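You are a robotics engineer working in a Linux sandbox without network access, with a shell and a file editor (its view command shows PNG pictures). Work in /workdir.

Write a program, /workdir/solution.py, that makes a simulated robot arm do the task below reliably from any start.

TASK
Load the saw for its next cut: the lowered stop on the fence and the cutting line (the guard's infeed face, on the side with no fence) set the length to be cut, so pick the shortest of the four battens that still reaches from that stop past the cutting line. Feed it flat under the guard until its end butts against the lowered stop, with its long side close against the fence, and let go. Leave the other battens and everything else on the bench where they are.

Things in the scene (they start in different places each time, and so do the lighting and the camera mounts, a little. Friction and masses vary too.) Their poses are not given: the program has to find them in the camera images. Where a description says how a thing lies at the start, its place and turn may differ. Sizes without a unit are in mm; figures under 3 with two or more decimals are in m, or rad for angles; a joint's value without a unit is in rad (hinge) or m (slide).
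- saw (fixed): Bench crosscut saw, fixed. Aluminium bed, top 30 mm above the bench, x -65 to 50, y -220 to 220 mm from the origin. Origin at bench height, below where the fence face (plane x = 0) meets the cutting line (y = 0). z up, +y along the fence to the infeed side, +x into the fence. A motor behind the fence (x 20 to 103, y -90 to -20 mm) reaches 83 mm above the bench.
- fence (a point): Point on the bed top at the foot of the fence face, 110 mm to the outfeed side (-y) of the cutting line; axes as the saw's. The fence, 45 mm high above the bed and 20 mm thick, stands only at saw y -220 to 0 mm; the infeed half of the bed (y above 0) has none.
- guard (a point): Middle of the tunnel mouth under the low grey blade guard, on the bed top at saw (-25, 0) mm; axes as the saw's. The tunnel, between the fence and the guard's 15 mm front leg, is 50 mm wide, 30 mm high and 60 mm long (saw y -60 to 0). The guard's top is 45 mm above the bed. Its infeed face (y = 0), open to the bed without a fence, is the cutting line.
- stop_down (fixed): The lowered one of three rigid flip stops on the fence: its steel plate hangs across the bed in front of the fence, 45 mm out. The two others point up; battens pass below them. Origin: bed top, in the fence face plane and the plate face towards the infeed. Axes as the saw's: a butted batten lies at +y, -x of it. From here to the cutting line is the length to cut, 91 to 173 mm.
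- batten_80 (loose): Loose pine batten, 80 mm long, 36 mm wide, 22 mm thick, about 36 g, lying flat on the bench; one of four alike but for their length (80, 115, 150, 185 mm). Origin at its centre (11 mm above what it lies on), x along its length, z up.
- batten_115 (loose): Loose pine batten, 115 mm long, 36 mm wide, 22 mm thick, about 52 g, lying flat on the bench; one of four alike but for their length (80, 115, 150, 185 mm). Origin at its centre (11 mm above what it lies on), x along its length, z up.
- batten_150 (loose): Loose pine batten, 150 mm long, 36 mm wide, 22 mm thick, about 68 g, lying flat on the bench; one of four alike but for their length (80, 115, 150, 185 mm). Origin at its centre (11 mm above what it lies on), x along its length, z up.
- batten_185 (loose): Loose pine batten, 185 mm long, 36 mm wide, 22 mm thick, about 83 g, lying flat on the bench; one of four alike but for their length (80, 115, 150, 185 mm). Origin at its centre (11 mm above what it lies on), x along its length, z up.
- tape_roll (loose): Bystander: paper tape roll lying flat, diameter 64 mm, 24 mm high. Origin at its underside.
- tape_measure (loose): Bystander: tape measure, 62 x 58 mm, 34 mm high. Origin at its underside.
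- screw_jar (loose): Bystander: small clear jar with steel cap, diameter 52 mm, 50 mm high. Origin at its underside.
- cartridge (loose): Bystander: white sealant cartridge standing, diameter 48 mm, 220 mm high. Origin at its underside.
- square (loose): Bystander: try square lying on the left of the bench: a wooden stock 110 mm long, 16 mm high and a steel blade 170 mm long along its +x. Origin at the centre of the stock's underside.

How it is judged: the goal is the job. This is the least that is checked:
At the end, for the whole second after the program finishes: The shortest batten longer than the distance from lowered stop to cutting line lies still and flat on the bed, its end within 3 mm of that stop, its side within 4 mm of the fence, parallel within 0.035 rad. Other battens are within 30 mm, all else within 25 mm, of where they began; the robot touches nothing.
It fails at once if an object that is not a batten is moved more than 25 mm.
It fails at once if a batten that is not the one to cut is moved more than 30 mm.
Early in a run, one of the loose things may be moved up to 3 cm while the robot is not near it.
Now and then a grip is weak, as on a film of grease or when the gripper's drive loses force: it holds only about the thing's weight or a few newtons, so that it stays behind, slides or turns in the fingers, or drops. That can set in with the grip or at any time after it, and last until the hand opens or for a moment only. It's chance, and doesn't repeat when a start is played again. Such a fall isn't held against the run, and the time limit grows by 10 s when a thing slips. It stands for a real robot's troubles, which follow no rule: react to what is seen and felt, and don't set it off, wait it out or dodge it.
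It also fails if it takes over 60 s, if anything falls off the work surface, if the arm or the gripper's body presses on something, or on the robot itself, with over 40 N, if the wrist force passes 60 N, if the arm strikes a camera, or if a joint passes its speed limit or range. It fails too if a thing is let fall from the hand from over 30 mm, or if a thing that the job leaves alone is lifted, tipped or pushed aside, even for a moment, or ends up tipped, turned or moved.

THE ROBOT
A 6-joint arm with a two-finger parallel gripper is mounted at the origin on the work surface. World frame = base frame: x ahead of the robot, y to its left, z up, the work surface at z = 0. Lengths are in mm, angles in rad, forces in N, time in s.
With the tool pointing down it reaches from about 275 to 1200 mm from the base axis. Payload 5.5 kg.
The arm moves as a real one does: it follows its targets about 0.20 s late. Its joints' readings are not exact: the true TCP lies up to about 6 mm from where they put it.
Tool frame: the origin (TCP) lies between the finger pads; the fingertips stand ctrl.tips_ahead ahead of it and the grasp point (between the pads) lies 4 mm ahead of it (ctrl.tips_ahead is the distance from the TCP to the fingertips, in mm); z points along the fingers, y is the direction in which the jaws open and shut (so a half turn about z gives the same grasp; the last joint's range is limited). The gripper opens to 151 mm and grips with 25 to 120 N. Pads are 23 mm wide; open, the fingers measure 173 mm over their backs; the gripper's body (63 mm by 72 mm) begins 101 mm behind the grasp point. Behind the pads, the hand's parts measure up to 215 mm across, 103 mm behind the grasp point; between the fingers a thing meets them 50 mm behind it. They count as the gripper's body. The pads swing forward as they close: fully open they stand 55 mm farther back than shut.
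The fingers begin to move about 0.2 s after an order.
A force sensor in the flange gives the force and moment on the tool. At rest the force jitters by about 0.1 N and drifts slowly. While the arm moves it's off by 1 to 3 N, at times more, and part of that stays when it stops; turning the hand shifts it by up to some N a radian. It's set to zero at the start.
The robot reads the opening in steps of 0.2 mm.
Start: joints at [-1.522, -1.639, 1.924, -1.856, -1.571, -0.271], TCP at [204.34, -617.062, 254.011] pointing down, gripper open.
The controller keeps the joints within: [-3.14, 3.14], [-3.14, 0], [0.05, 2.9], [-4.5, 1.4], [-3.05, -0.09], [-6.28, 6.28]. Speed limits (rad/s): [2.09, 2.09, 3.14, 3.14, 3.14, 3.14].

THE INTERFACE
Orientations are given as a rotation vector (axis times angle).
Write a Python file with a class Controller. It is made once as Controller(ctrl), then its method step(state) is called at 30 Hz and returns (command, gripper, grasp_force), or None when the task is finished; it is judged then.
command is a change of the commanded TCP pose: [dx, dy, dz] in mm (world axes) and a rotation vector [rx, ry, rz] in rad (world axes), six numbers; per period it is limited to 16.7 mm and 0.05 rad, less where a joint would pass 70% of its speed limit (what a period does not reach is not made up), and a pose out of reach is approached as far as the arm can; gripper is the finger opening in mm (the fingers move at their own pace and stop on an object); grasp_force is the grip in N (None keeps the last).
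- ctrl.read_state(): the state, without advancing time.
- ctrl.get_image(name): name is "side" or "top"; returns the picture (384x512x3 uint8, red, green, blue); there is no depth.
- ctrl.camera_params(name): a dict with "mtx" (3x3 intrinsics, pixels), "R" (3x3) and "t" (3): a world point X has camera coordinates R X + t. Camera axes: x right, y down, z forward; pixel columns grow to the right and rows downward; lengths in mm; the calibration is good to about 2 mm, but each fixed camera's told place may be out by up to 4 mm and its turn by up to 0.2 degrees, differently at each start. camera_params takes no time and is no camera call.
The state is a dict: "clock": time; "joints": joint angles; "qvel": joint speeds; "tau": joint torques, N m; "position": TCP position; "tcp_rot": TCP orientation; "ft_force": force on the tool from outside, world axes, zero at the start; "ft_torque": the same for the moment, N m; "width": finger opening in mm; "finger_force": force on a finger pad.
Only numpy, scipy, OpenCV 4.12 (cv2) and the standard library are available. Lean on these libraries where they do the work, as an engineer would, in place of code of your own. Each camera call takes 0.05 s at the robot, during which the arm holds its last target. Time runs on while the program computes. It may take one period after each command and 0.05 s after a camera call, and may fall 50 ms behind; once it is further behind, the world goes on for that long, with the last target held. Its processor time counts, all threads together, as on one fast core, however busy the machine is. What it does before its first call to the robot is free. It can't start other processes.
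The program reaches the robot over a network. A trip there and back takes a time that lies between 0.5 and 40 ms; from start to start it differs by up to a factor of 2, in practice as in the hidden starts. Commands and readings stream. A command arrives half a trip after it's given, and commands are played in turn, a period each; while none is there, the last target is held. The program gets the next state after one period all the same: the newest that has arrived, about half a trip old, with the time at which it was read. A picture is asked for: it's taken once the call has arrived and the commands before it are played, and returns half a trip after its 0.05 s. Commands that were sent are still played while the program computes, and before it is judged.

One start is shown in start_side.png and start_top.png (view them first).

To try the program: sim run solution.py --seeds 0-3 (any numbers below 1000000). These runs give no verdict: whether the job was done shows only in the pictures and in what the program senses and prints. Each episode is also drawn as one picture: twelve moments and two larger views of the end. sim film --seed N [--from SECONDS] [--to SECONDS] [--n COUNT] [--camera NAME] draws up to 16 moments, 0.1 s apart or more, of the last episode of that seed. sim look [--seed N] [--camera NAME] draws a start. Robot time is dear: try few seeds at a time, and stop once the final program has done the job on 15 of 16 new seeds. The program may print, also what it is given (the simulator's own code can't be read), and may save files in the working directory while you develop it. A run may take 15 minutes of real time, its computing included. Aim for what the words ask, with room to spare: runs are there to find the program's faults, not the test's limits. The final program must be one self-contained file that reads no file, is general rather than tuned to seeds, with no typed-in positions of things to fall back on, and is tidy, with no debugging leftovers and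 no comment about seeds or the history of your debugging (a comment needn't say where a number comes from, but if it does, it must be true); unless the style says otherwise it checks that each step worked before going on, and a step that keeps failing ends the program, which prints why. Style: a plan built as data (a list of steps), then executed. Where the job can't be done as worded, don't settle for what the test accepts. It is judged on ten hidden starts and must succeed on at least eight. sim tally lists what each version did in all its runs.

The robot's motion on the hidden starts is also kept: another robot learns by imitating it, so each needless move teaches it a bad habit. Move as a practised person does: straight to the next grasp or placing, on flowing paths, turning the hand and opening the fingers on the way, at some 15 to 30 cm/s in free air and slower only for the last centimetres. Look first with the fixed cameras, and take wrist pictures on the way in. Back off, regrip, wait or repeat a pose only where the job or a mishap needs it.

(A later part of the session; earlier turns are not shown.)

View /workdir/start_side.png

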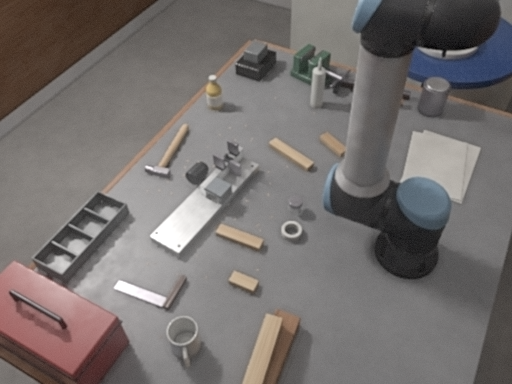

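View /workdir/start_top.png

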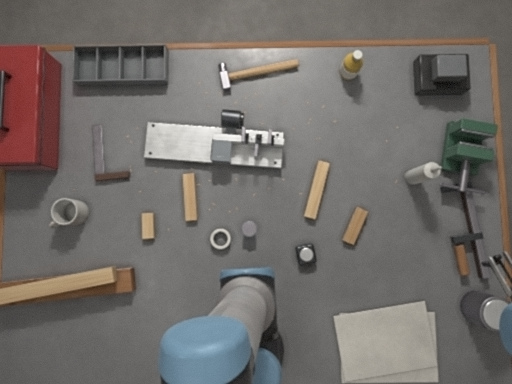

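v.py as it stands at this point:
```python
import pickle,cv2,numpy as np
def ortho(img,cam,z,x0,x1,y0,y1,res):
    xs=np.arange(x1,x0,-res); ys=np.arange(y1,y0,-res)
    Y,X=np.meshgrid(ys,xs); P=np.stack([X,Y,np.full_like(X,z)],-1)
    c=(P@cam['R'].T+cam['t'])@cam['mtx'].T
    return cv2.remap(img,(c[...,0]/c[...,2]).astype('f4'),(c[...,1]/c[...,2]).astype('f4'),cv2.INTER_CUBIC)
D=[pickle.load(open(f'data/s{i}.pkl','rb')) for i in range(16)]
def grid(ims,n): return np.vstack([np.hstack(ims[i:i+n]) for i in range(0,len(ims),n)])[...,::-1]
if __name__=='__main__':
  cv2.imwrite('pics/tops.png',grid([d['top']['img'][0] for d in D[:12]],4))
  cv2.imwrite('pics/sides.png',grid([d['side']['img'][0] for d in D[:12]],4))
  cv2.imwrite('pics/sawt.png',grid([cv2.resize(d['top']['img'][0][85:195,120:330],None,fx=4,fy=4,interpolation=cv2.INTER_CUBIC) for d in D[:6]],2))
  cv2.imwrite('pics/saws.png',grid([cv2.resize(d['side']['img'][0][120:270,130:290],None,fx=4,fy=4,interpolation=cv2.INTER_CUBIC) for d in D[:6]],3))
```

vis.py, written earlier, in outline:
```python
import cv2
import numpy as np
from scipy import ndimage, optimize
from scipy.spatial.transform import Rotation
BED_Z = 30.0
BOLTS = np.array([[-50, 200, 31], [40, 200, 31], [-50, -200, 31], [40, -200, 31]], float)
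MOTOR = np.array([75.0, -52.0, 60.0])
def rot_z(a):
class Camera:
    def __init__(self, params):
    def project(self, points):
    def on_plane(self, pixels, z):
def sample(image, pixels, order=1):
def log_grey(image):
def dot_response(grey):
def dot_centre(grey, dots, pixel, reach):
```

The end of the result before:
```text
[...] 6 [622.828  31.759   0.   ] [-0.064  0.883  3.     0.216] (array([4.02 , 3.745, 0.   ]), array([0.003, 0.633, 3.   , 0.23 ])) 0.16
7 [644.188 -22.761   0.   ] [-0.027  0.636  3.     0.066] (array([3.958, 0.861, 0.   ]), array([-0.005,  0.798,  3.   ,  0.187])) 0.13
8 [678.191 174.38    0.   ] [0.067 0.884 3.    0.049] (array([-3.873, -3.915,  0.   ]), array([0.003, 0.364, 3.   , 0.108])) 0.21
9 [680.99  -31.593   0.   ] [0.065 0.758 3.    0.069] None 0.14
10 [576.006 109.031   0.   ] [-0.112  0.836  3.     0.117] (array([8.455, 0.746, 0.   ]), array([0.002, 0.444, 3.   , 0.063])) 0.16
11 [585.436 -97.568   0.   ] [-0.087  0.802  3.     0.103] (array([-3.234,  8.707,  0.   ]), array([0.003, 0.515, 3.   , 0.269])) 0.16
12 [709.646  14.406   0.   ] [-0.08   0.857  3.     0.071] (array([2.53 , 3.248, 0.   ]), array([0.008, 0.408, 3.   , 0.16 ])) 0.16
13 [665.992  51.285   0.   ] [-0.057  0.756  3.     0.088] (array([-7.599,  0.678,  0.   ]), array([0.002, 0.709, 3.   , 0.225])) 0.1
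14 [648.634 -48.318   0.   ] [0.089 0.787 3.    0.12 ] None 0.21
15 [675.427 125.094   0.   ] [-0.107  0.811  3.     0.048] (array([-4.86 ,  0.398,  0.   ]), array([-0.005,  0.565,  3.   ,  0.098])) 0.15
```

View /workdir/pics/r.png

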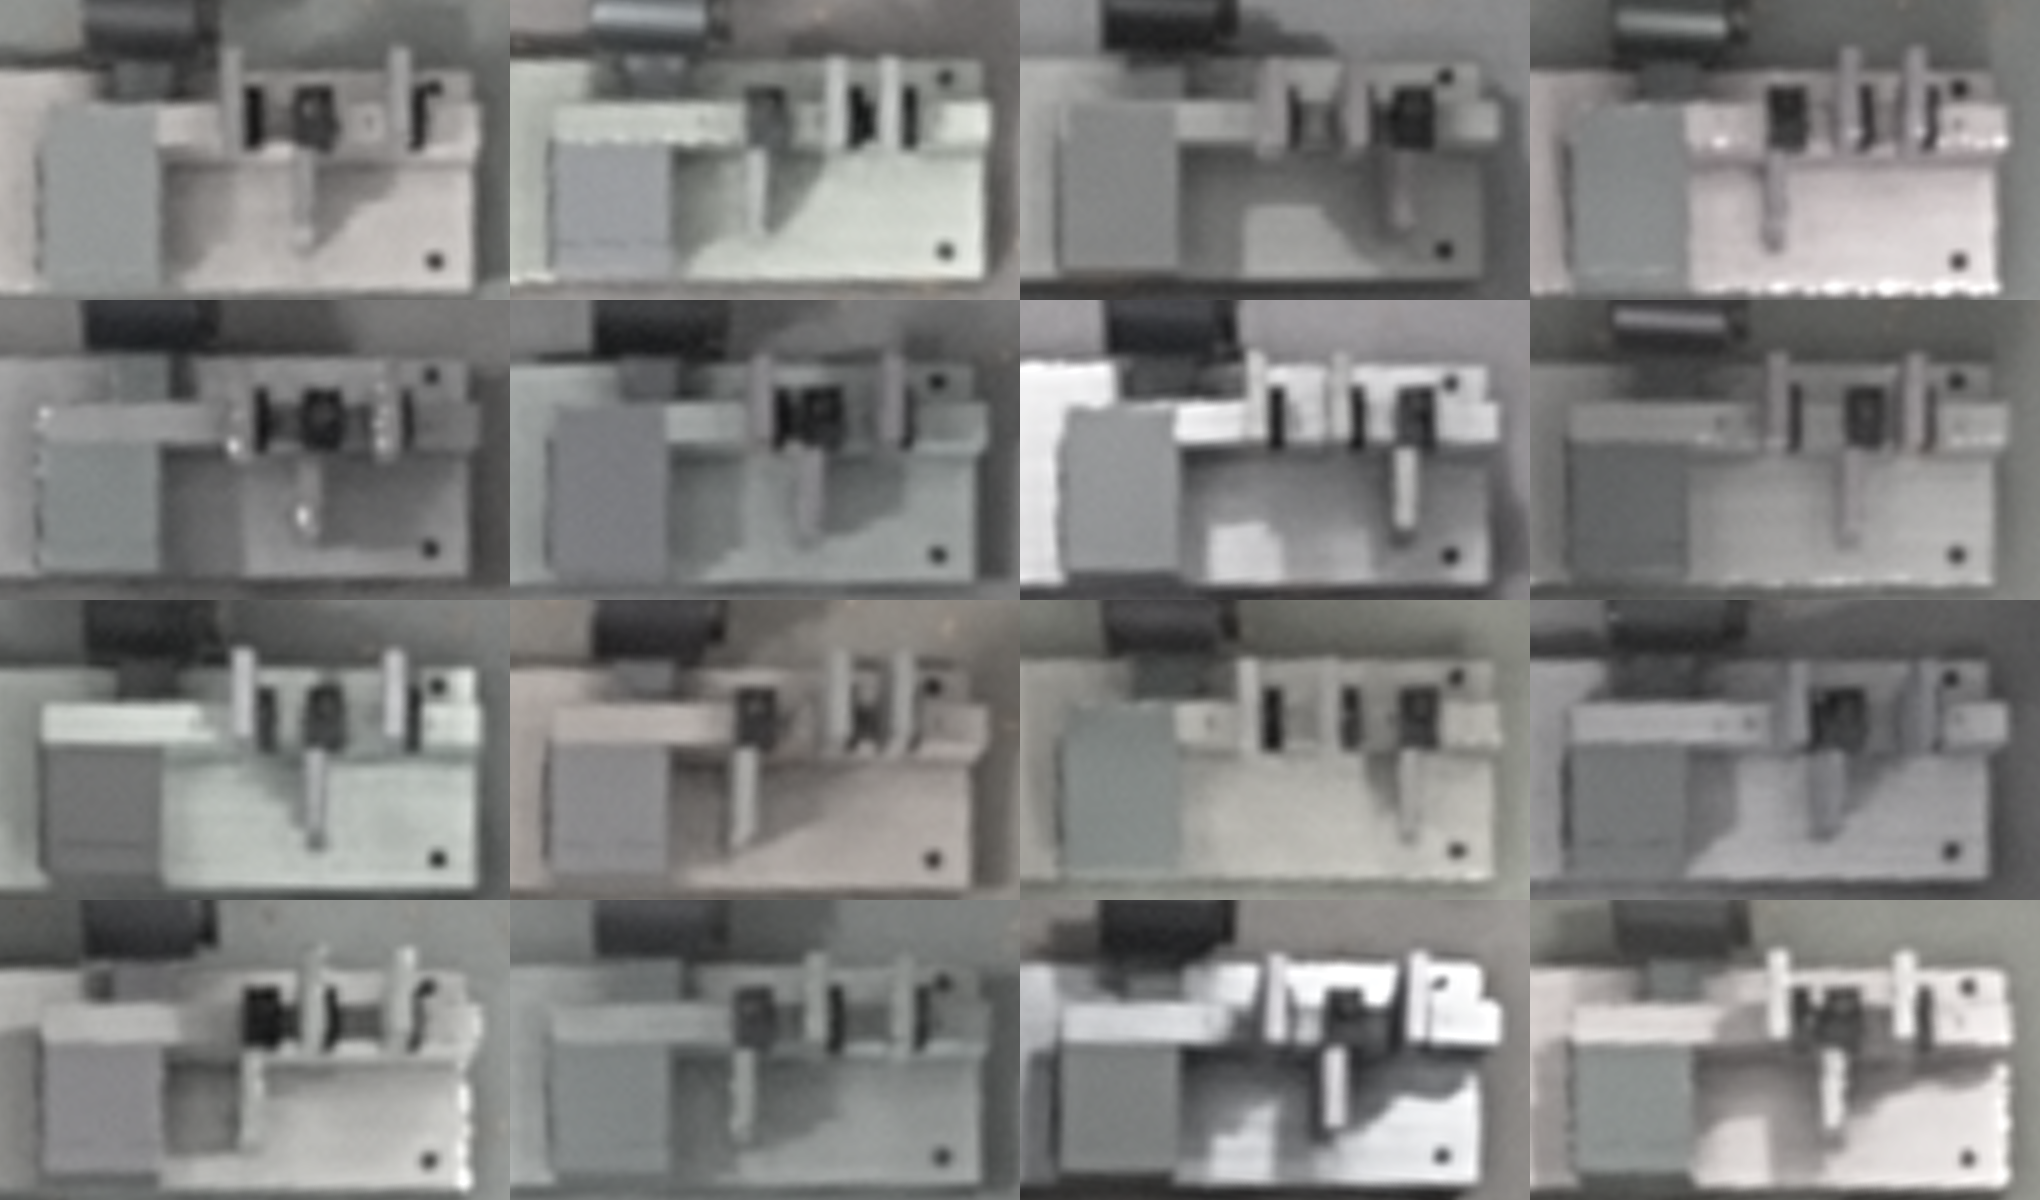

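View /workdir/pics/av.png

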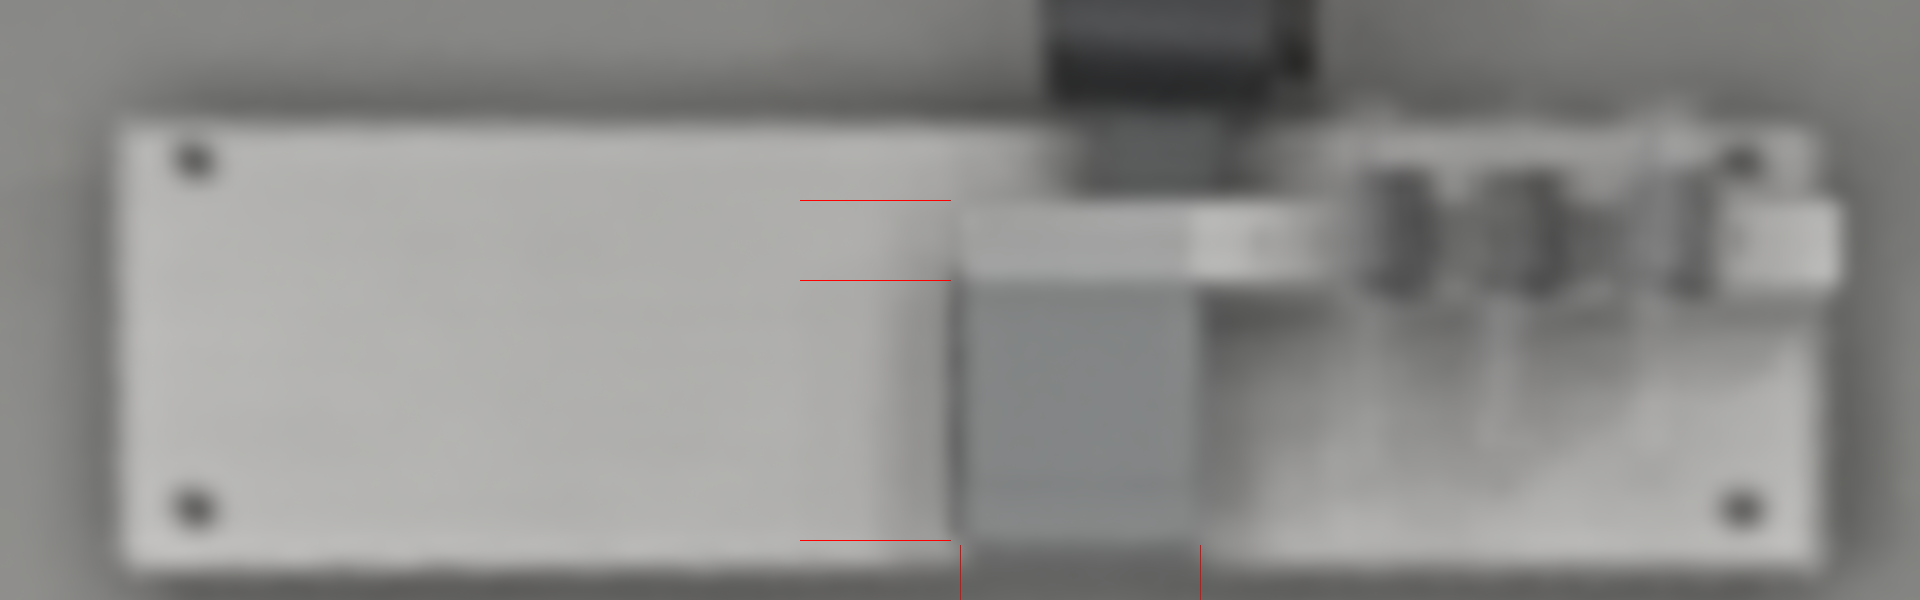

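```bash
cd /workdir; cat > p3.py <<'E'
from v import *; from vis import *
np.set_printoptions(suppress=True,linewidth=200,precision=2)
def stop(cam,image,o,yaw):
    grey=log_grey(image); ds=np.arange(60.,210)
    def strip(xs,z):
        X,Y=np.meshgrid(xs,-ds); P=np.stack([X,Y,np.full_like(Y,z)],-1)
        return sample(grey,cam.project(P@rot_z(yaw).T+o))
    clamp=strip(np.arange(0.,21,2),85).mean(1)
    clamp=np.roll(ndimage.percentile_filter(clamp,85,15),-9)
    def ridge(p):
        g=ndimage.gaussian_filter1d(p.mean(1),1,order=1); return np.roll(ndimage.uniform_filter1d(abs(g),17),-5)*17
    return ds,np.median(clamp)-clamp,ridge(strip(np.arange(-40.,-10,2),72)),ridge(strip(np.arange(22.,32,2),125))
ims=[]
for i,d in enumerate(D):
    cam=Camera(d['top']['cam']);im=d['top']['img'][0]
    r=find_saw(cam,im); ds,c,p,u=stop(cam,im,r[0],r[1])
    out=[]
    for a,b in((86,112),(120,147),(155,180)):
        k=np.argmax(np.where((ds>=a)&(ds<=b),c,-9)); out.append(np.array([ds[k],c[k],p[k],u[k]]))
    print(i,*out)
for i in (1,3,8):
  for n in('top','side'):
    f=D[i][n]['img'][0].astype('f4'); w=(f[...,0]-f[...,2])/(f[...,0]+f[...,2]+10)
    ims.append(cv2.resize(cv2.applyColorMap(np.clip(w*800+30,0,255).astype('u1'),cv2.COLORMAP_TURBO)[...,::-1][110:330,80:410],None,fx=3,fy=3,interpolation=0))
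cv2.imwrite('pics/w.png',grid(ims,2))
E
python3 p3.py
```

View /workdir/pics/w.png

```text
0 [98.    0.49  0.15  0.36] [127.     0.75   0.34   0.1 ] [180.     0.14   0.1    0.55]
1 [101.     0.68   0.55   0.07] [146.     0.59   0.03   0.33] [171.     0.23   0.02   0.31]
2 [109.     0.31   0.03   0.09] [120.     0.29   0.13   0.17] [164.     1.01   0.38   0.05]
3 [98.    0.93  0.34  0.12] [140.     0.26   0.02   0.37] [155.     0.11   0.03   0.41]
4 [104.     0.42   0.11   0.06] [131.     0.85   0.59   0.05] [175.     0.13   0.06   0.43]
5 [112.     0.89   0.15   0.07] [124.     0.98   0.3    0.26] [171.     0.16   0.25   0.36]
6 [99.    0.27  0.09  0.19] [139.     0.19   0.12   0.12] [169.     0.98   1.02   0.03]
7 [86.    0.07  0.06  0.4 ] [138.     0.67   0.24   0.07] [155.    -0.08   0.1    0.39]
8 [104.     0.32   0.14   0.71] [132.     0.86   0.37   0.14] [155.     0.2    0.04   0.16]
9 [94.    0.74  0.87  0.23] [147.     0.44   0.13   0.34] [155.     0.25   0.09   0.39]
10 [97.    0.34  0.02  0.37] [136.     0.31   0.05   0.11] [169.     0.84   0.28   0.04]
11 [112.     0.06   0.23   0.22] [120.     0.81   0.24   0.1 ] [155.     0.24   0.16   0.34]
12 [102.     1.23   0.69   0.06] [139.     0.28   0.04   0.15] [155.     0.28   0.02   0.03]
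13 [95.    0.5   0.63  0.06] [135.     0.2    0.23   0.14] [178.     0.15   0.04   0.21]
14 [86.    0.44  0.16  0.52] [131.     0.97   1.54   0.08] [155.     0.49   0.55   0.91]
15 [111.     0.7    0.32   0.46] [125.     0.82   1.07   0.09] [167.     0.06   0.06   0.49]
```

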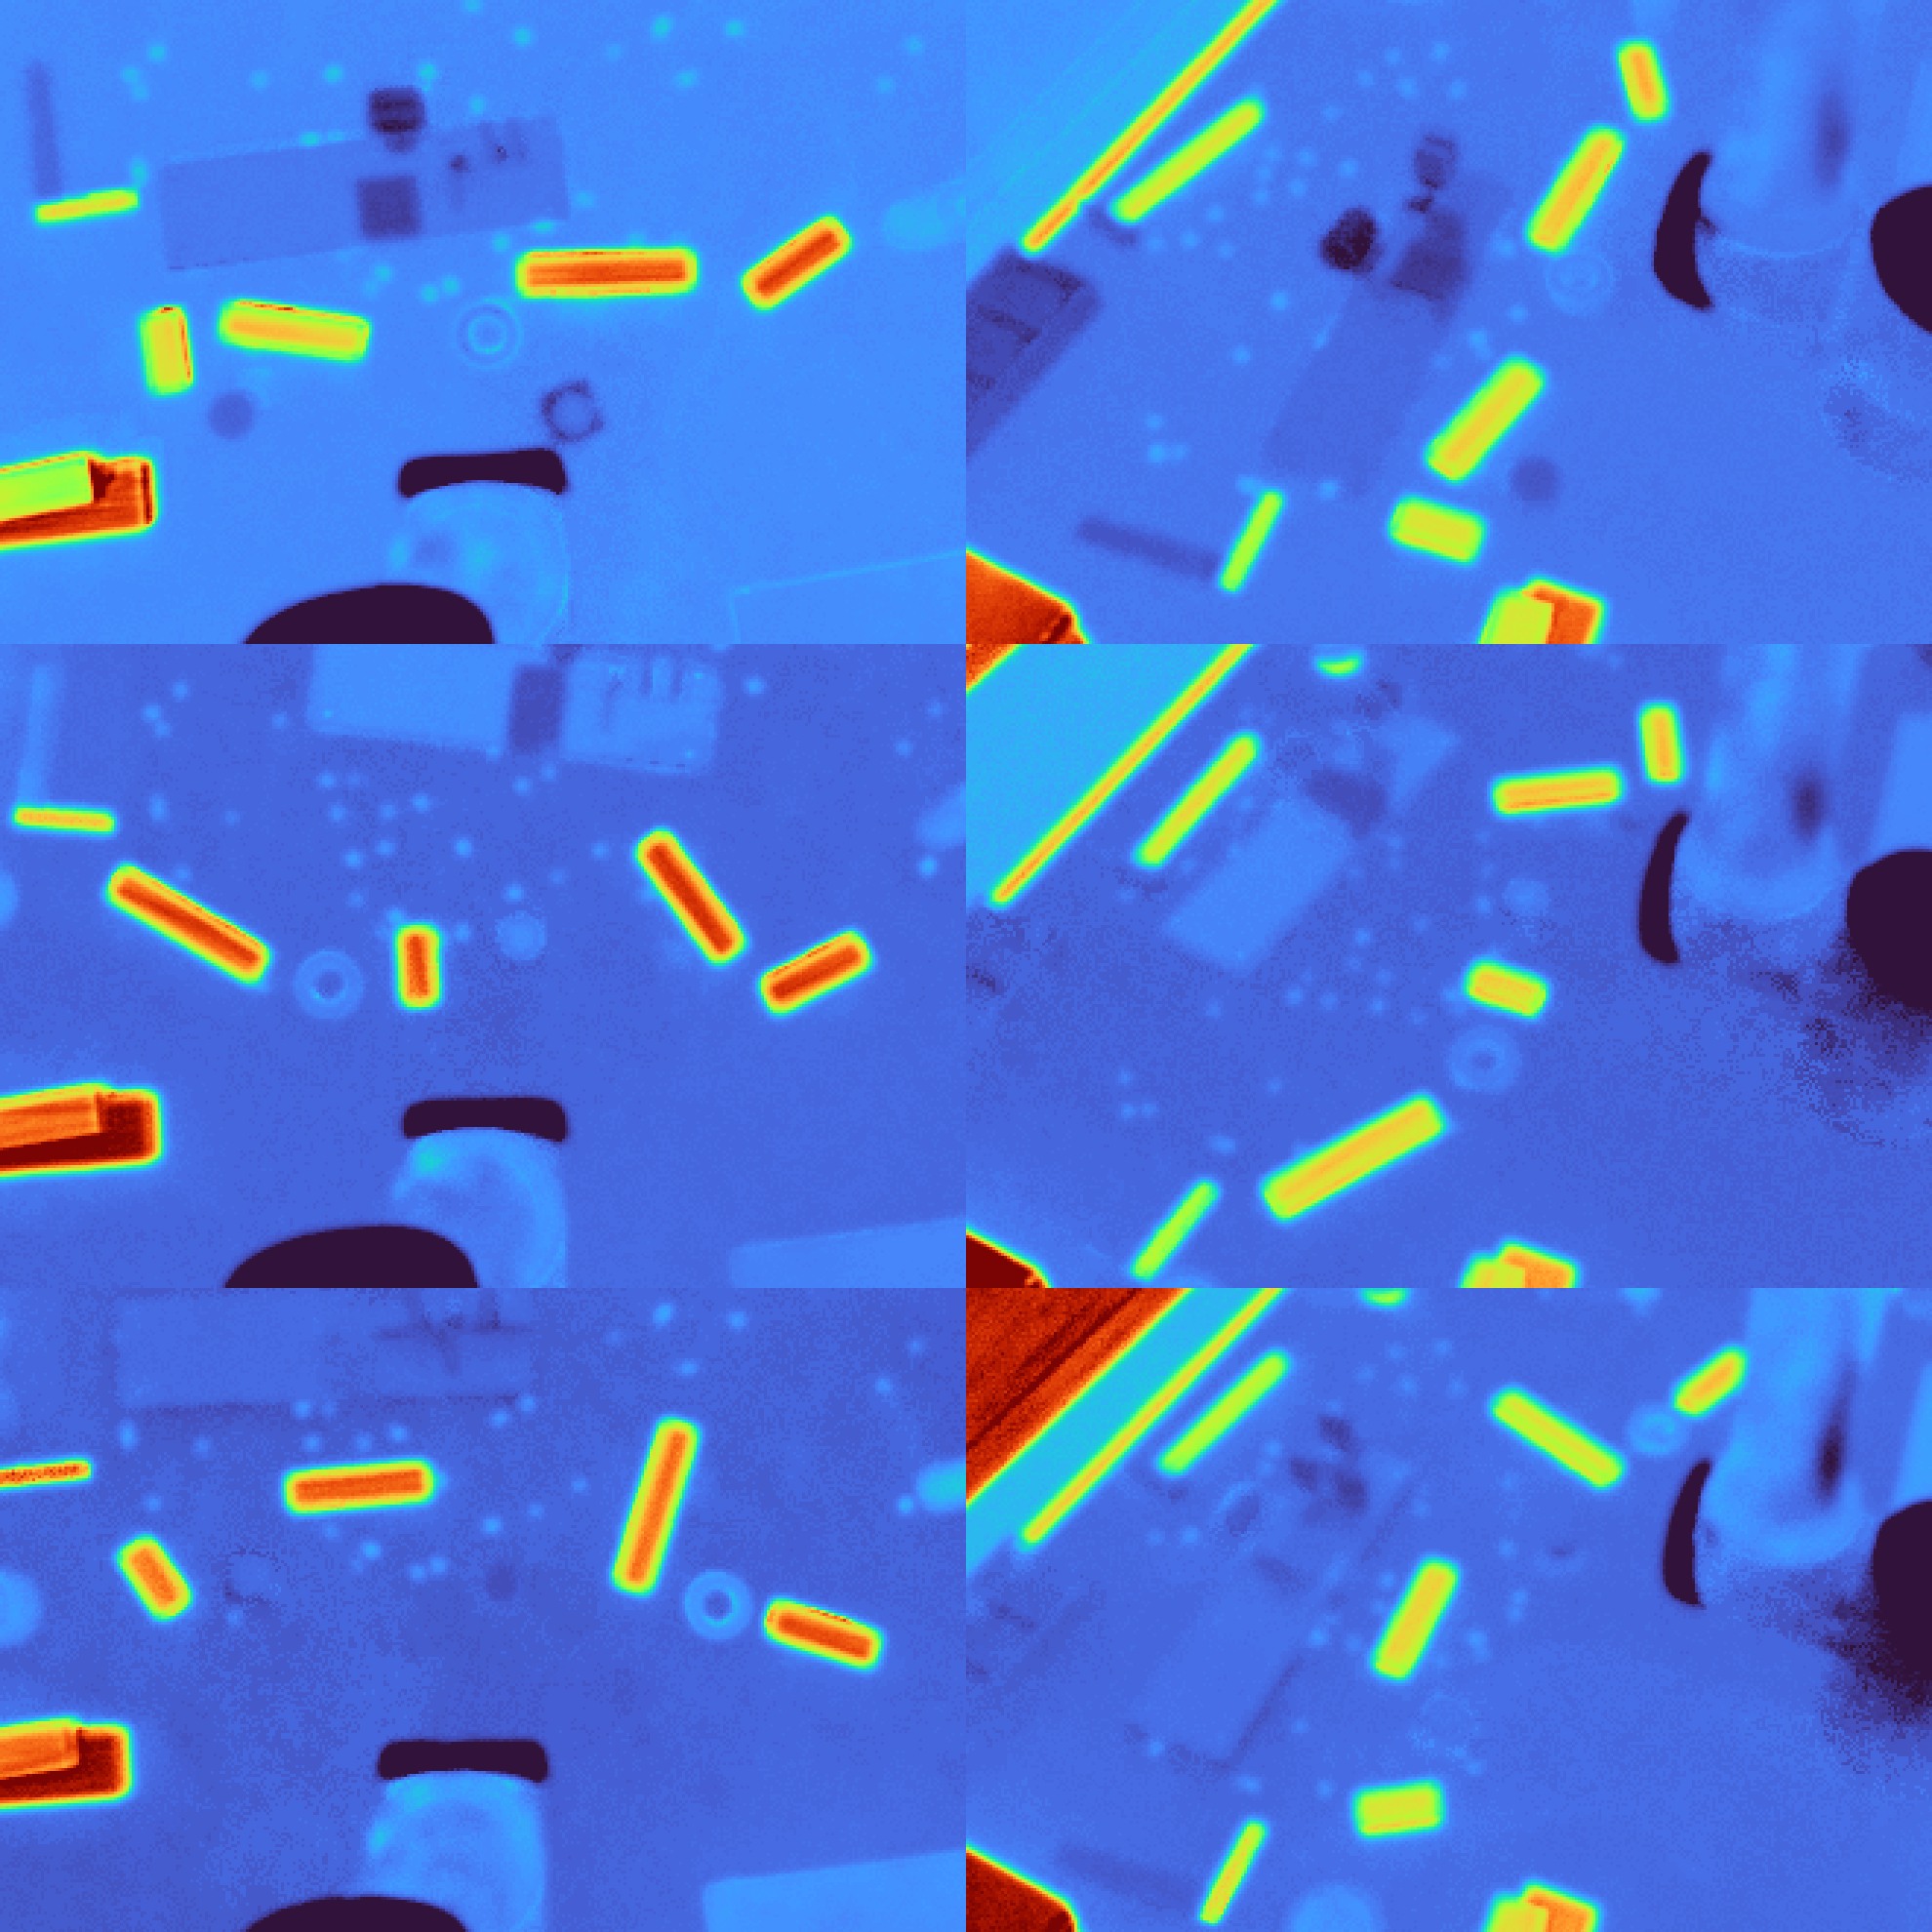

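```bash
cd /workdir; cat > e1.py <<'E'
import numpy as np, pickle
from scipy.spatial.transform import Rotation as Ro
class Controller:
    def __init__(s,c):
        s.c=c; s.st=c.read_state(); s.p=s.st['position'].copy(); s.g=s.run(); s.w=151; s.log=[]; s.im=[]
    def step(s,st):
        s.st=st; s.log.append([st['clock'],*s.p,*st['position'],*st['ft_force'],st['width'],s.w,st['finger_force']])
        return next(s.g,None)
    def mv(s,p,T,dy=0):
        p0=s.p.copy(); n=int(T*30); f=lambda u:u*u*(3-2*u)
        for i in range(n):
            k=f((i+1)/n)-f(i/n); d=(np.array(p)-p0)*k; s.p+=d; yield [*d,0,0,dy*k],s.w,40
    def snap(s): s.im.append((s.st,{n:s.c.get_image(n) for n in('top','side')},{n:s.c.camera_params(n) for n in('top','side')}))
    def run(s):
        R=Ro.from_rotvec(s.st['tcp_rot']).as_matrix(); print(R)
        s.w=70
        yield from s.mv([420,-100,150],2.5,0.6)
        yield from s.mv([560,150,40],2,0.65)
        for w in(70,50,36,16,0):
            s.w=w; yield from s.mv([560,150,30],.8)
            f0=s.st['ft_force'][2]
            while s.st['ft_force'][2]-f0<2 and s.p[2]>0:
                s.p[2]-=.3; yield [0,0,-.3,0,0,0],s.w,40
            print(w,s.st['width'],s.st['position'],s.p,s.c.tips_ahead,s.st['clock'],s.st['joints'])
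            if w==36: yield from s.mv(s.p.copy(),.5)
            yield from s.mv([560,150,30],.3); s.snap()
        pickle.dump((np.array(s.log),s.im),open('data/e1.pkl','wb'))
E
sim run e1.py --seeds 0; python3 - <<'E'
import pickle,numpy as np,cv2
np.set_printoptions(suppress=True,linewidth=200,precision=2,threshold=99999)
L,im=pickle.load(open('/workdir/data/e1.pkl','rb'))
print(L[:50:3]); k=np.argmax((L[:,11]==36)&(L[:,9]>4)&(L[:,0]>L[L[:,11]==36][0,0]+.5)); print(L[k-8:k+25])
cv2.imwrite('/workdir/pics/e.png',cv2.resize(np.hstack([im[2][1]['top'],im[2][1]['side']]),None,fx=2,fy=2,interpolation=2)[...,::-1])
E
```

View /workdir/pics/e.png

```text
seed 0: stopped at 11.77 s: the force at the wrist passed 60 N (11.77 s)
  peaks (forces smoothed over 0.04 s; joint_speed as a share of its limit): {'wrist_N': 61.0, 'joint_speed': 0.29}
  printed:
    [[ 3.14398928e-01 -9.49290953e-01 -5.37906503e-06]
     [-9.49290953e-01 -3.14398928e-01  2.51936209e-05]
     [-2.56072487e-05 -2.81454964e-06 -1.00000000e+00]]
    70 70.07000000000001 [560.02330216 149.99300779  16.86899409] [560. 150.  15.] 22.0 6.9583 [-0.04315532 -1.53090067  2.30429769 -2.34421192 -1.57075968 -0.04214841]
    50 50.050000000000004 [560.02182458 149.97051639  21.06868521] [560.  150.   19.2] 22.0 9.3917 [-0.04316635 -1.53731053  2.30083305 -2.33435166 -1.5708032  -0.04216845]
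    36 36.036 [560.07634665 150.02443357  22.97309213] [560. 150.  21.] 22.0 11.6167 [-0.0431045  -1.5401172   2.29918864 -2.32997784 -1.57074492 -0.04219416]
seed 0 drawn, picture: /workdir/pics/film_17_0.png
1 run
Traceback (most recent call last):
  File "<stdin>", line 3, in <module>
FileNotFoundError: [Errno 2] No such file or directory: '/workdir/data/e1.pkl'
```

```text
The path /workdir/pics/e.png does not exist. Please provide a valid path.
```

```bash
cd /workdir; python3 - <<'E'
s=open('e1.py').read()
s=s.replace("(70,50,36,16,0)","(36,14)").replace("if w==36: yield from s.mv(s.p.copy(),.5)","d=s.st['position'][2]+.1-s.p[2]; s.p[2]+=d; yield [0,0,d,0,0,0],s.w,40; yield from s.mv(s.p.copy(),.6)").replace(".3; yield [0,0,-.3",".2; yield [0,0,-.2")
open('e1.py','w').write(s)
E
sim run e1.py --seeds 3; python3 - <<'E'
import pickle,numpy as np,cv2
np.set_printoptions(suppress=True,linewidth=200,precision=2,threshold=99999)
L,im=pickle.load(open('/workdir/data/e1.pkl','rb'))
print(L[:45:2]); k=np.argmax((L[:,11]==36)&(L[:,9]>4)&(L[:,0]>L[L[:,11]==36][0,0]+.5)); print(L[k-8:k+25])
cv2.imwrite('/workdir/pics/e.png',cv2.resize(np.hstack([im[0][1]['top'],im[0][1]['side']]),None,fx=2,fy=2,interpolation=2)[...,::-1])
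E
```

View /workdir/pics/e.png

```text
seed 3: stopped at 4.44 s: the force at the wrist passed 60 N (4.44 s)
  peaks (forces smoothed over 0.04 s; joint_speed as a share of its limit): {'wrist_N': 79.24, 'joint_speed': 0.29}
  printed:
    [[ 3.14384528e-01 -9.49295722e-01  2.90531755e-05]
     [-9.49295722e-01 -3.14384528e-01  2.59327847e-06]
     [ 6.67208073e-06 -2.83953419e-05 -1.00000000e+00]]
seed 3 drawn, picture: /workdir/pics/film_18_3.png
1 run
Traceback (most recent call last):
  File "<stdin>", line 3, in <module>
FileNotFoundError: [Errno 2] No such file or directory: '/workdir/data/e1.pkl'
```

```text
The path /workdir/pics/e.png does not exist. Please provide a valid path.
```

```bash
cd /workdir; sim run e1.py --seeds 0; python3 - <<'E'
import pickle,numpy as np,cv2
np.set_printoptions(suppress=True,linewidth=200,precision=2,threshold=99999)
L,im=pickle.load(open('/workdir/data/e1.pkl','rb'))
print(L[:45:3]); k=np.argmax((L[:,11]==36)&(L[:,9]>4)&(L[:,0]>L[L[:,11]==36][0,0]+.5)); print(L[k-8:k+25])
cv2.imwrite('/workdir/pics/e.png',cv2.resize(np.hstack([im[0][1]['top'],im[0][1]['side']]),None,fx=2,fy=2,interpolation=2)[...,::-1])
E
```

View /workdir/pics/e.png

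```text
seed 0: ran (11.96 s)
  peaks (forces smoothed over 0.04 s; joint_speed as a share of its limit): {'wrist_N': 22.62, 'joint_speed': 0.29}
  printed:
    [[ 3.14398928e-01 -9.49290953e-01 -5.37906503e-06]
     [-9.49290953e-01 -3.14398928e-01  2.51936209e-05]
     [-2.56072487e-05 -2.81454964e-06 -1.00000000e+00]]
    36 36.036 [560.02864594 149.98876014  23.06759288] [560.  150.   21.8] 22.0 6.6583 [-0.04315164 -1.54031643  2.29914864 -2.32966912 -1.5707757  -0.04216794]
    14 14.014000000000001 [560.03136451 149.99022184  24.86989883] [560.  150.   23.6] 22.0 9.5917 [-0.04315244 -1.54301584  2.2976233  -2.32544538 -1.57077035 -0.04214484]
seed 0 drawn, picture: /workdir/pics/film_19_0.png
1 run
[[   0.    204.33 -617.05  253.99  204.33 -617.05  253.99    0.      0.      0.    150.88  151.      0.  ]
 [   0.09  205.34 -614.63  253.51  204.37 -617.03  254.02   -0.25   -0.3     0.35  150.88   70.      0.  ]
 [   0.19  208.25 -607.65  252.1   204.73 -616.1   253.81   -0.55   -0.23    0.28  150.88   70.      0.  ]
 [   0.29  212.9  -596.5   249.86  206.22 -612.57  253.13   -0.24   -1.55   -0.33  142.69   70.      0.  ]
 [   0.39  219.13 -581.57  246.86  209.23 -605.43  251.67   -1.17   -0.85    0.64  129.58   70.      0.  ]
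 [   0.49  226.76 -563.27  243.18  213.85 -594.48  249.49   -0.71   -0.38    0.26  112.84   70.      0.  ]
 [   0.59  235.63 -542.    238.9   220.04 -579.9   246.62   -1.63   -0.15   -0.87   93.18   70.      0.  ]
 [   0.69  245.59 -518.14  234.1   227.61 -562.    243.09   -1.87   -0.26   -0.04   75.17   70.      0.  ]
 [   0.79  256.45 -492.09  228.86  236.49 -541.13  238.96   -1.37    0.03   -0.47   70.07   70.      0.  ]
 [   0.89  268.06 -464.26  223.27  246.43 -517.69  234.35   -1.46   -0.76   -1.04   70.07   70.      0.  ]
 [   0.99  280.25 -435.05  217.39  257.32 -492.01  229.25   -1.37    0.15   -0.46   70.07   70.      0.  ]
 [   1.09  292.85 -404.83  211.31  268.97 -464.53  223.78   -1.82   -0.      0.1    70.07   70.      0.  ]
 [   1.19  305.7  -374.03  205.12  281.19 -435.65  217.95   -1.83   -0.28   -0.12   70.07   70.      0.  ]
 [   1.29  318.63 -343.02  198.88  293.83 -405.77  211.95   -3.13   -0.78   -0.14   70.07   70.      0.  ]
 [   1.39  331.48 -312.21  192.68  306.72 -375.28  205.8    -2.79    0.73   -0.59   70.07   70.      0.  ]]
[[  6.39 560.   150.    23.4  560.01 149.99  24.64  -8.3   -4.07   0.09  36.04  36.     0.  ]
 [  6.42 560.   150.    23.2  559.98 149.99  24.43  -8.68  -3.82  -0.34  36.04  36.     0.  ]
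 [  6.46 560.   150.    23.   560.   150.    24.23  -8.48  -3.85  -0.12  36.04  36.     0.  ]
 [  6.49 560.   150.    22.8  560.01 149.99  24.04  -8.42  -3.69  -0.11  36.04  36.     0.  ]
 [  6.53 560.   150.    22.6  560.   150.    23.84  -8.7   -3.89  -0.18  36.04  36.     0.  ]
 [  6.56 560.   150.    22.4  559.99 149.99  23.63  -8.7   -4.17  -0.2   36.04  36.     0.  ]
 [  6.59 560.   150.    22.2  560.01 149.98  23.44  -8.55  -3.55  -0.11  36.04  36.     0.  ]
 [  6.62 560.   150.    22.   560.   149.97  23.22  -8.99  -3.7    0.27  36.04  36.     0.  ]
 [  6.66 560.   150.    21.8  560.03 149.99  23.07 -11.54  -3.13   7.94  36.04  36.     3.85]
 [  6.69 560.   150.    23.17 560.08 150.01  23.   -17.11  -3.81  17.36  36.04  36.     8.54]
 [  6.72 560.   150.    23.17 560.1  150.02  22.96 -20.08  -4.11  23.48  36.04  36.    11.67]
 [  6.76 560.   150.    23.17 560.1  150.02  22.98 -18.76  -3.98  19.39  36.04  36.     9.53]
 [  6.79 560.   150.    23.17 560.05 150.01  23.   -15.86  -3.88  13.46  36.04  36.     6.7 ]
 [  6.83 560.   150.    23.17 560.07 150.    23.05 -13.7   -3.72   9.63  36.04  36.     4.74]
 [  6.86 560.   150.    23.17 560.04 150.02  23.08 -12.86  -3.8    6.61  36.04  36.     3.33]
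 [  6.89 560.   150.    23.17 560.09 150.    23.13 -11.18  -3.99   5.19  36.04  36.     2.35]
 [  6.92 560.   150.    23.17 560.03 150.02  23.13 -10.59  -3.29   3.08  36.04  36.     1.64]
 [  6.96 560.   150.    23.17 560.02 149.99  23.12 -10.04  -3.49   2.17  36.04  36.     1.14]
 [  6.99 560.   150.    23.17 560.03 149.98  23.16  -9.2   -3.38   1.78  36.04  36.     0.8 ]
 [  7.03 560.   150.    23.17 560.02 149.98  23.16  -9.16  -3.45   0.95  36.04  36.     0.56]
 [  7.06 560.   150.    23.17 560.03 149.99  23.17  -9.    -3.43   0.71  36.04  36.     0.4 ]
 [  7.09 560.   150.    23.17 560.   149.99  23.16  -9.3   -3.27   0.38  36.04  36.     0.3 ]
 [  7.12 560.   150.    23.17 560.04 149.97  23.19  -9.07  -3.85   0.45  36.04  36.     0.22]
 [  7.16 560.   150.    23.17 560.01 150.    23.17  -8.83  -3.3    0.46  36.04  36.     0.17]
 [  7.19 560.   150.    23.17 560.01 150.01  23.17  -8.6   -3.46   0.49  36.04  36.     0.14]
 [  7.22 560.   150.    23.17 560.   149.97  23.18  -8.9   -3.41   0.33  36.04  36.     0.11]
 [  7.26 560.   150.    23.17 560.01 149.97  23.17  -8.99  -3.56   0.26  36.04  36.     0.1 ]
 [  7.29 560.   150.    23.17 560.03 149.98  23.2   -8.97  -3.    -0.05  36.04  36.     0.08]
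 [  7.33 560.   150.    23.4  560.02 149.97  23.19  -8.53  -3.29   0.34  36.04  36.     0.07]
 [  7.36 560.   150.    24.03 560.02 150.    23.2   -8.56  -3.56  -0.06  36.04  36.     0.06]
 [  7.39 560.   150.    24.94 560.02 150.    23.23  -8.65  -3.46   0.05  36.04  36.     0.  ]
 [  7.42 560.   150.    26.02 560.   149.97  23.3   -8.8   -3.4   -0.63  36.04  36.     0.  ]
 [  7.46 560.   150.    27.15 559.96 149.99  23.51  -8.81  -3.47  -0.19  36.04  36.     0.  ]]
```

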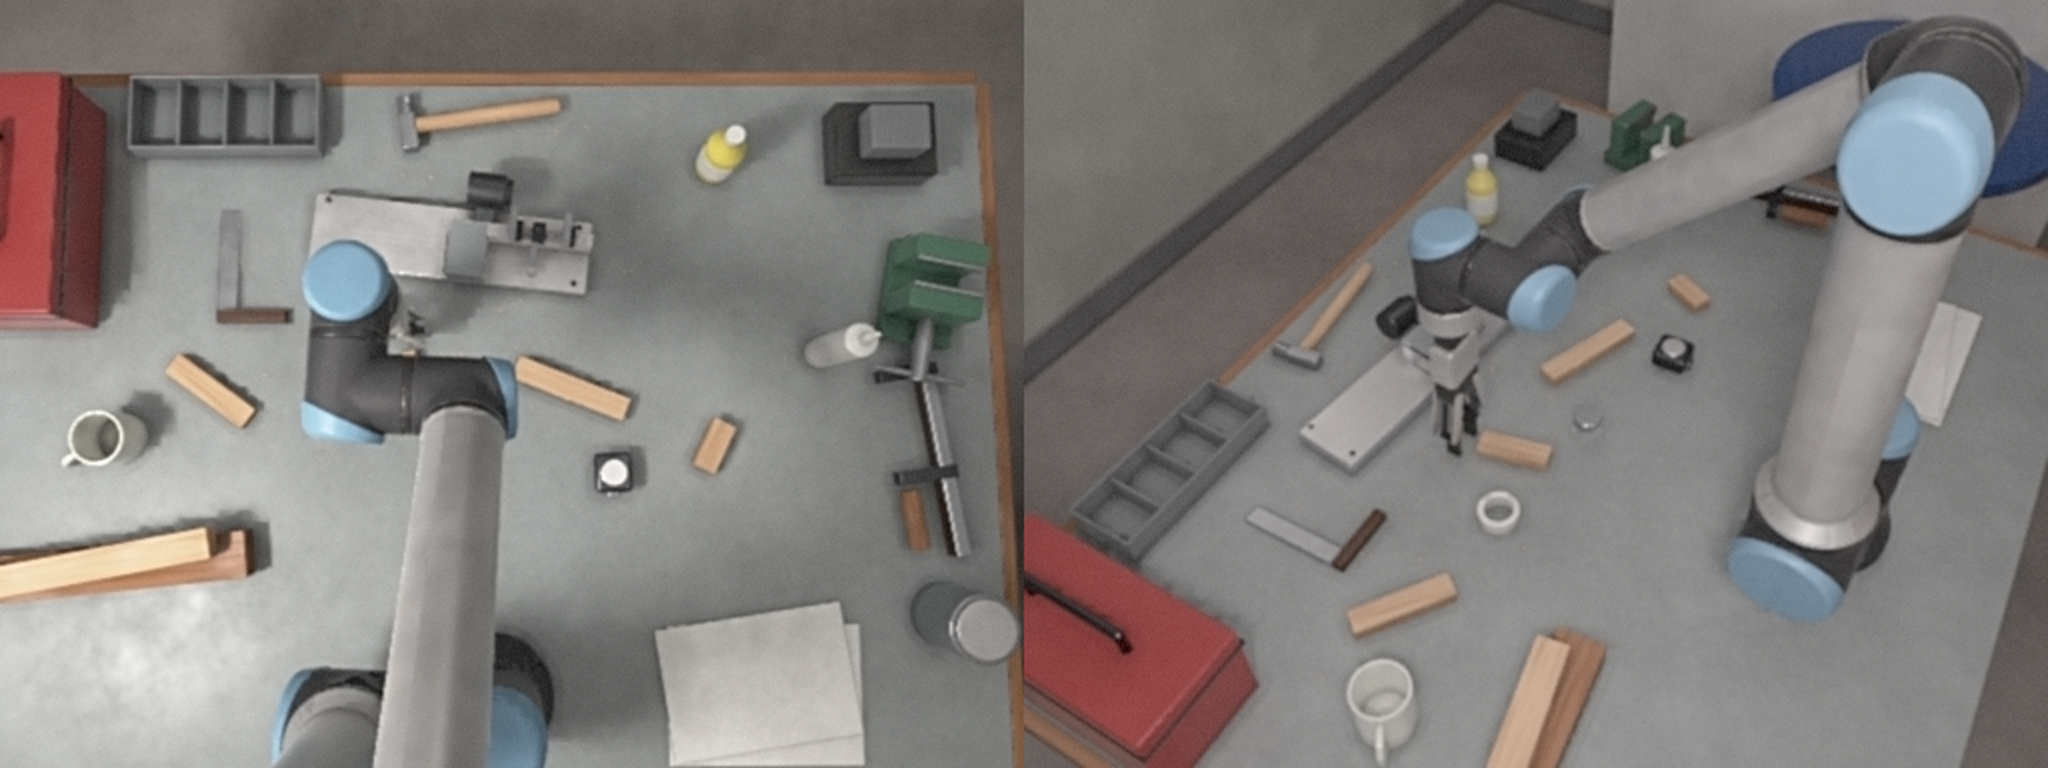

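```bash
cd /workdir; cat > p4.py <<'E'
import pickle,itertools; from vis import *
np.set_printoptions(suppress=True,precision=1)
L,im=pickle.load(open('data/e1.pkl','rb')); st,I,C=im[0]
def box(lo,hi): return np.array(list(itertools.product(*zip(lo,hi))),float)
q=st['joints']; out=rot_z(q[0]); 
link=lambda l,a:l*np.array([np.cos(a),0,-np.sin(a)])
sh=np.array([0,0,181.]); el=sh+link(613,q[1]); wr=el+link(572,q[1]+q[2]); hd=wr+[120,174,0]
print(out@hd,st['position'])
Y=np.array([0,1.,0]);Z=np.array([0,0,1.])
caps=[(sh-180*Z,sh,95),(sh,sh+200*Y,95),(sh+176*Y,el+176*Y,70),(el+20*Y,el+190*Y,80),(el+39*Y,wr+39*Y,52),(wr+20*Y,wr+174*Y,55),(hd-[135,0,0],hd,55),(hd+15*Z,hd-200*Z,55)]
R=Rotation.from_rotvec(st['tcp_rot']).as_matrix();w=st['width']/2
parts=[box([-13,-w-14,-25],[13,w+14,22]),np.vstack([box([-18,-w-25,-25],[18,w+25,-25]),box([-25,-65,-100],[25,65,-100])]),box([-35,-45,-220],[35,45,-97]),box([0,-50,-190],[95,50,-140])]
o=[]
for n in I:
    cam=Camera(C[n]); a=cv2.resize(I[n],None,fx=5,fy=5,interpolation=2); b=a.copy()
    for p,r_,r in caps:
        pts=[]
        for e in(p,r_):
            e=out@e; c=cam.project(e); rad=r*cam.K[0,0]/(cam.R[2]@(e-cam.centre)); t=np.linspace(0,6.28,16); pts+=list(c+rad*np.c_[np.cos(t),np.sin(t)])
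        cv2.polylines(a,[cv2.convexHull((np.array(pts)*5+2).astype('i4'))],1,(255,0,0))
    for p in parts: cv2.polylines(a,[cv2.convexHull((cam.project(p@R.T+st['position'])*5+2).astype('i4'))],1,(0,255,0))
    o.append(np.vstack([a[420:1220,650:1550],b[420:1220,650:1550]]))
cv2.imwrite('pics/e.png',np.hstack(o)[...,::-1])
E
python3 p4.py
```

View /workdir/pics/e.png

```text
[560.7 150.  402.8] [559.9 150.   25.7]
```

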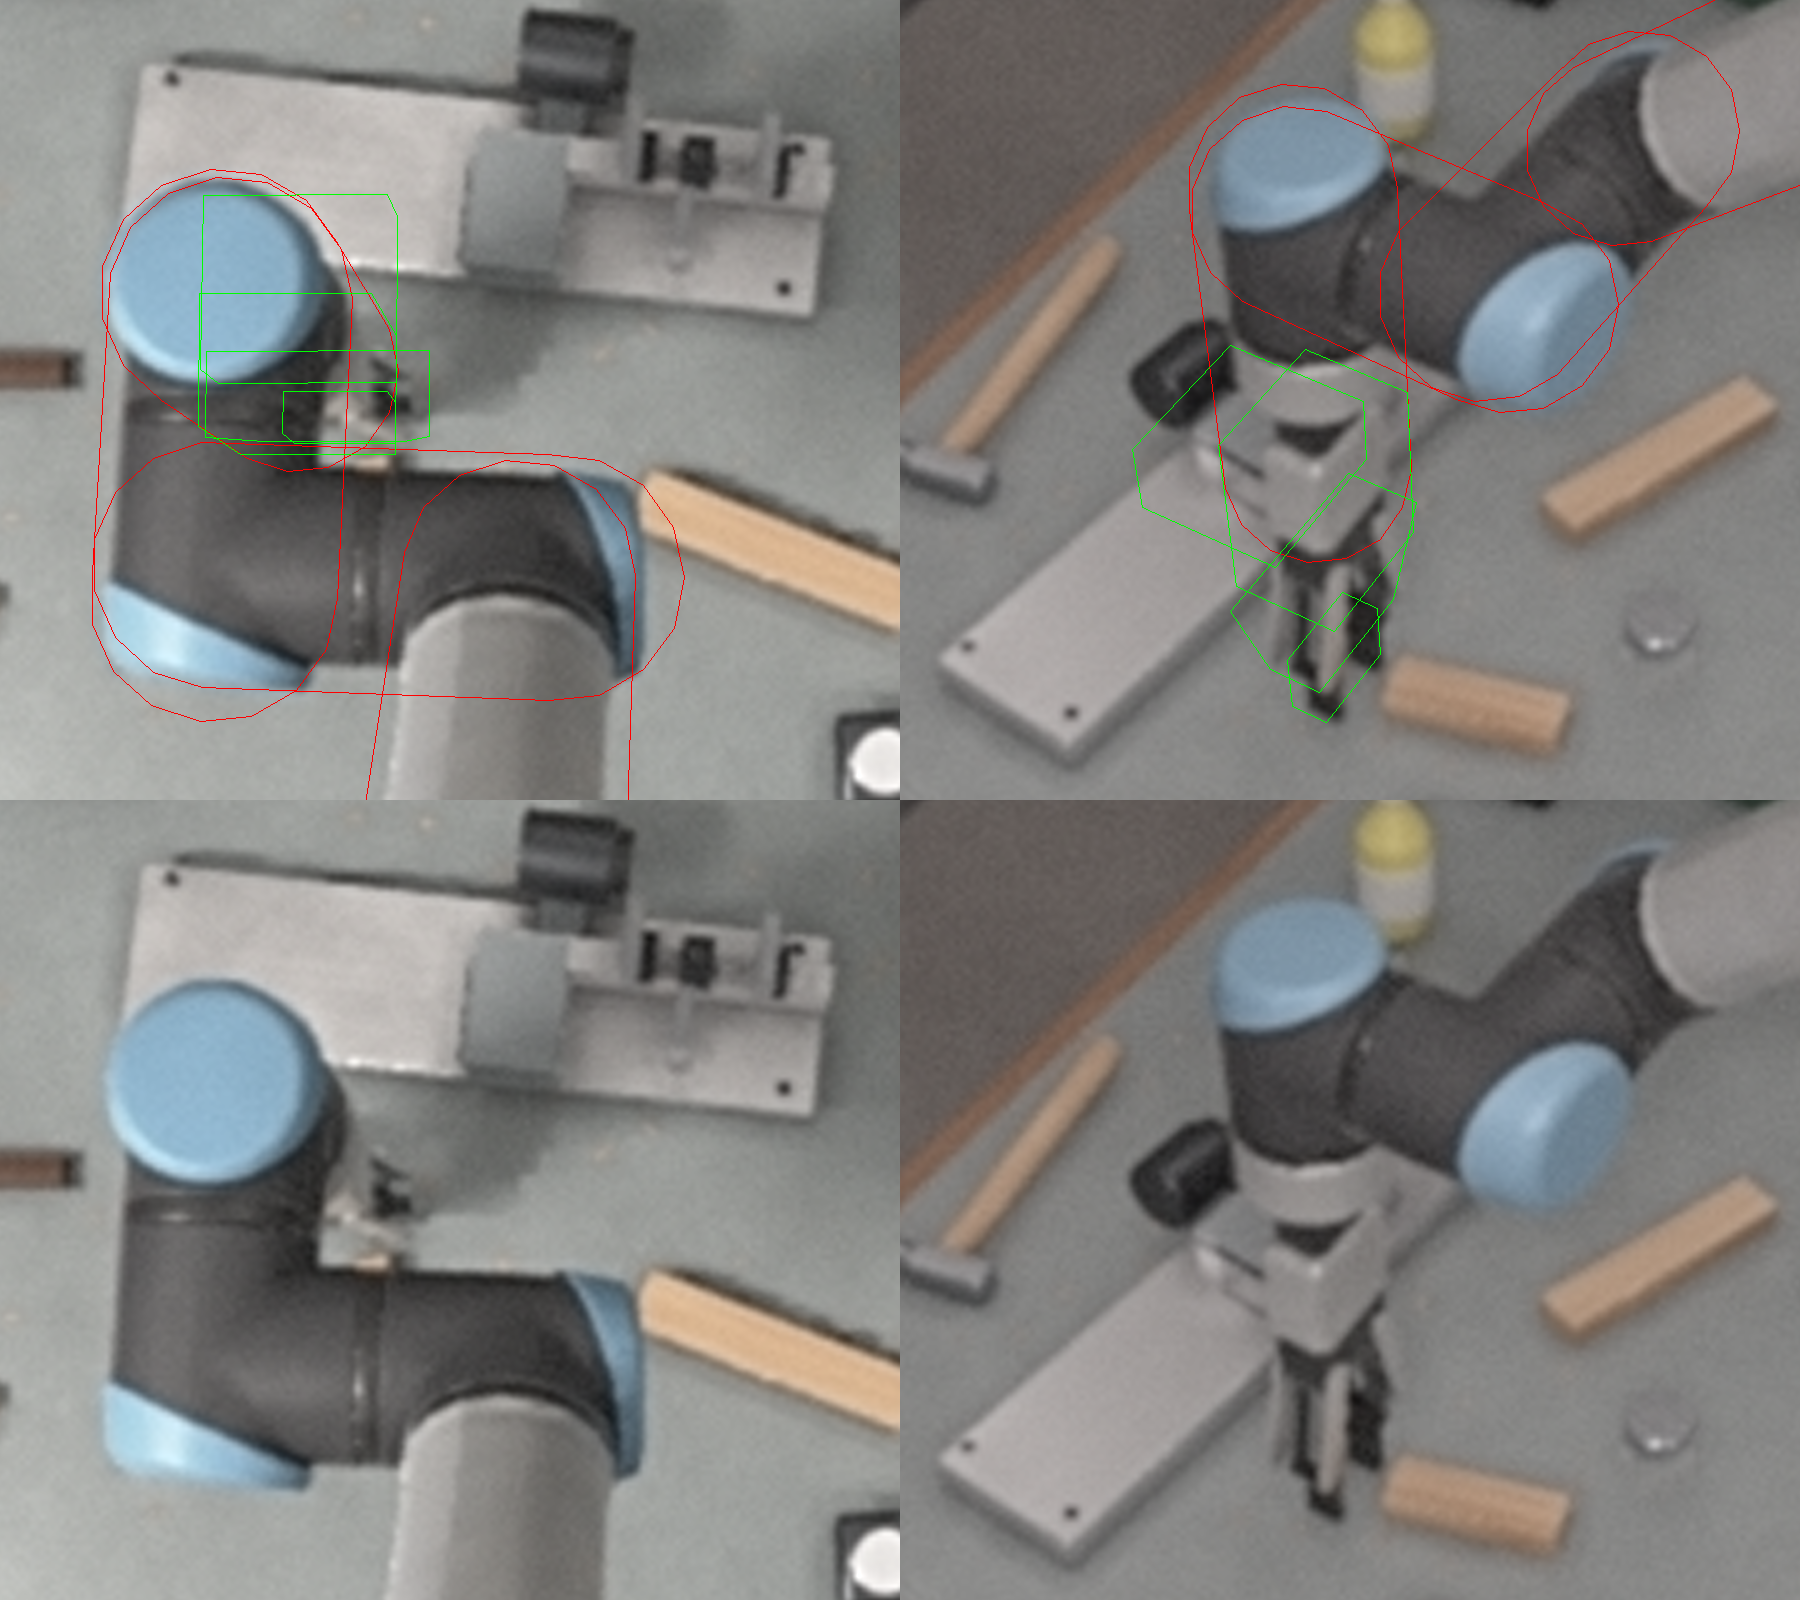

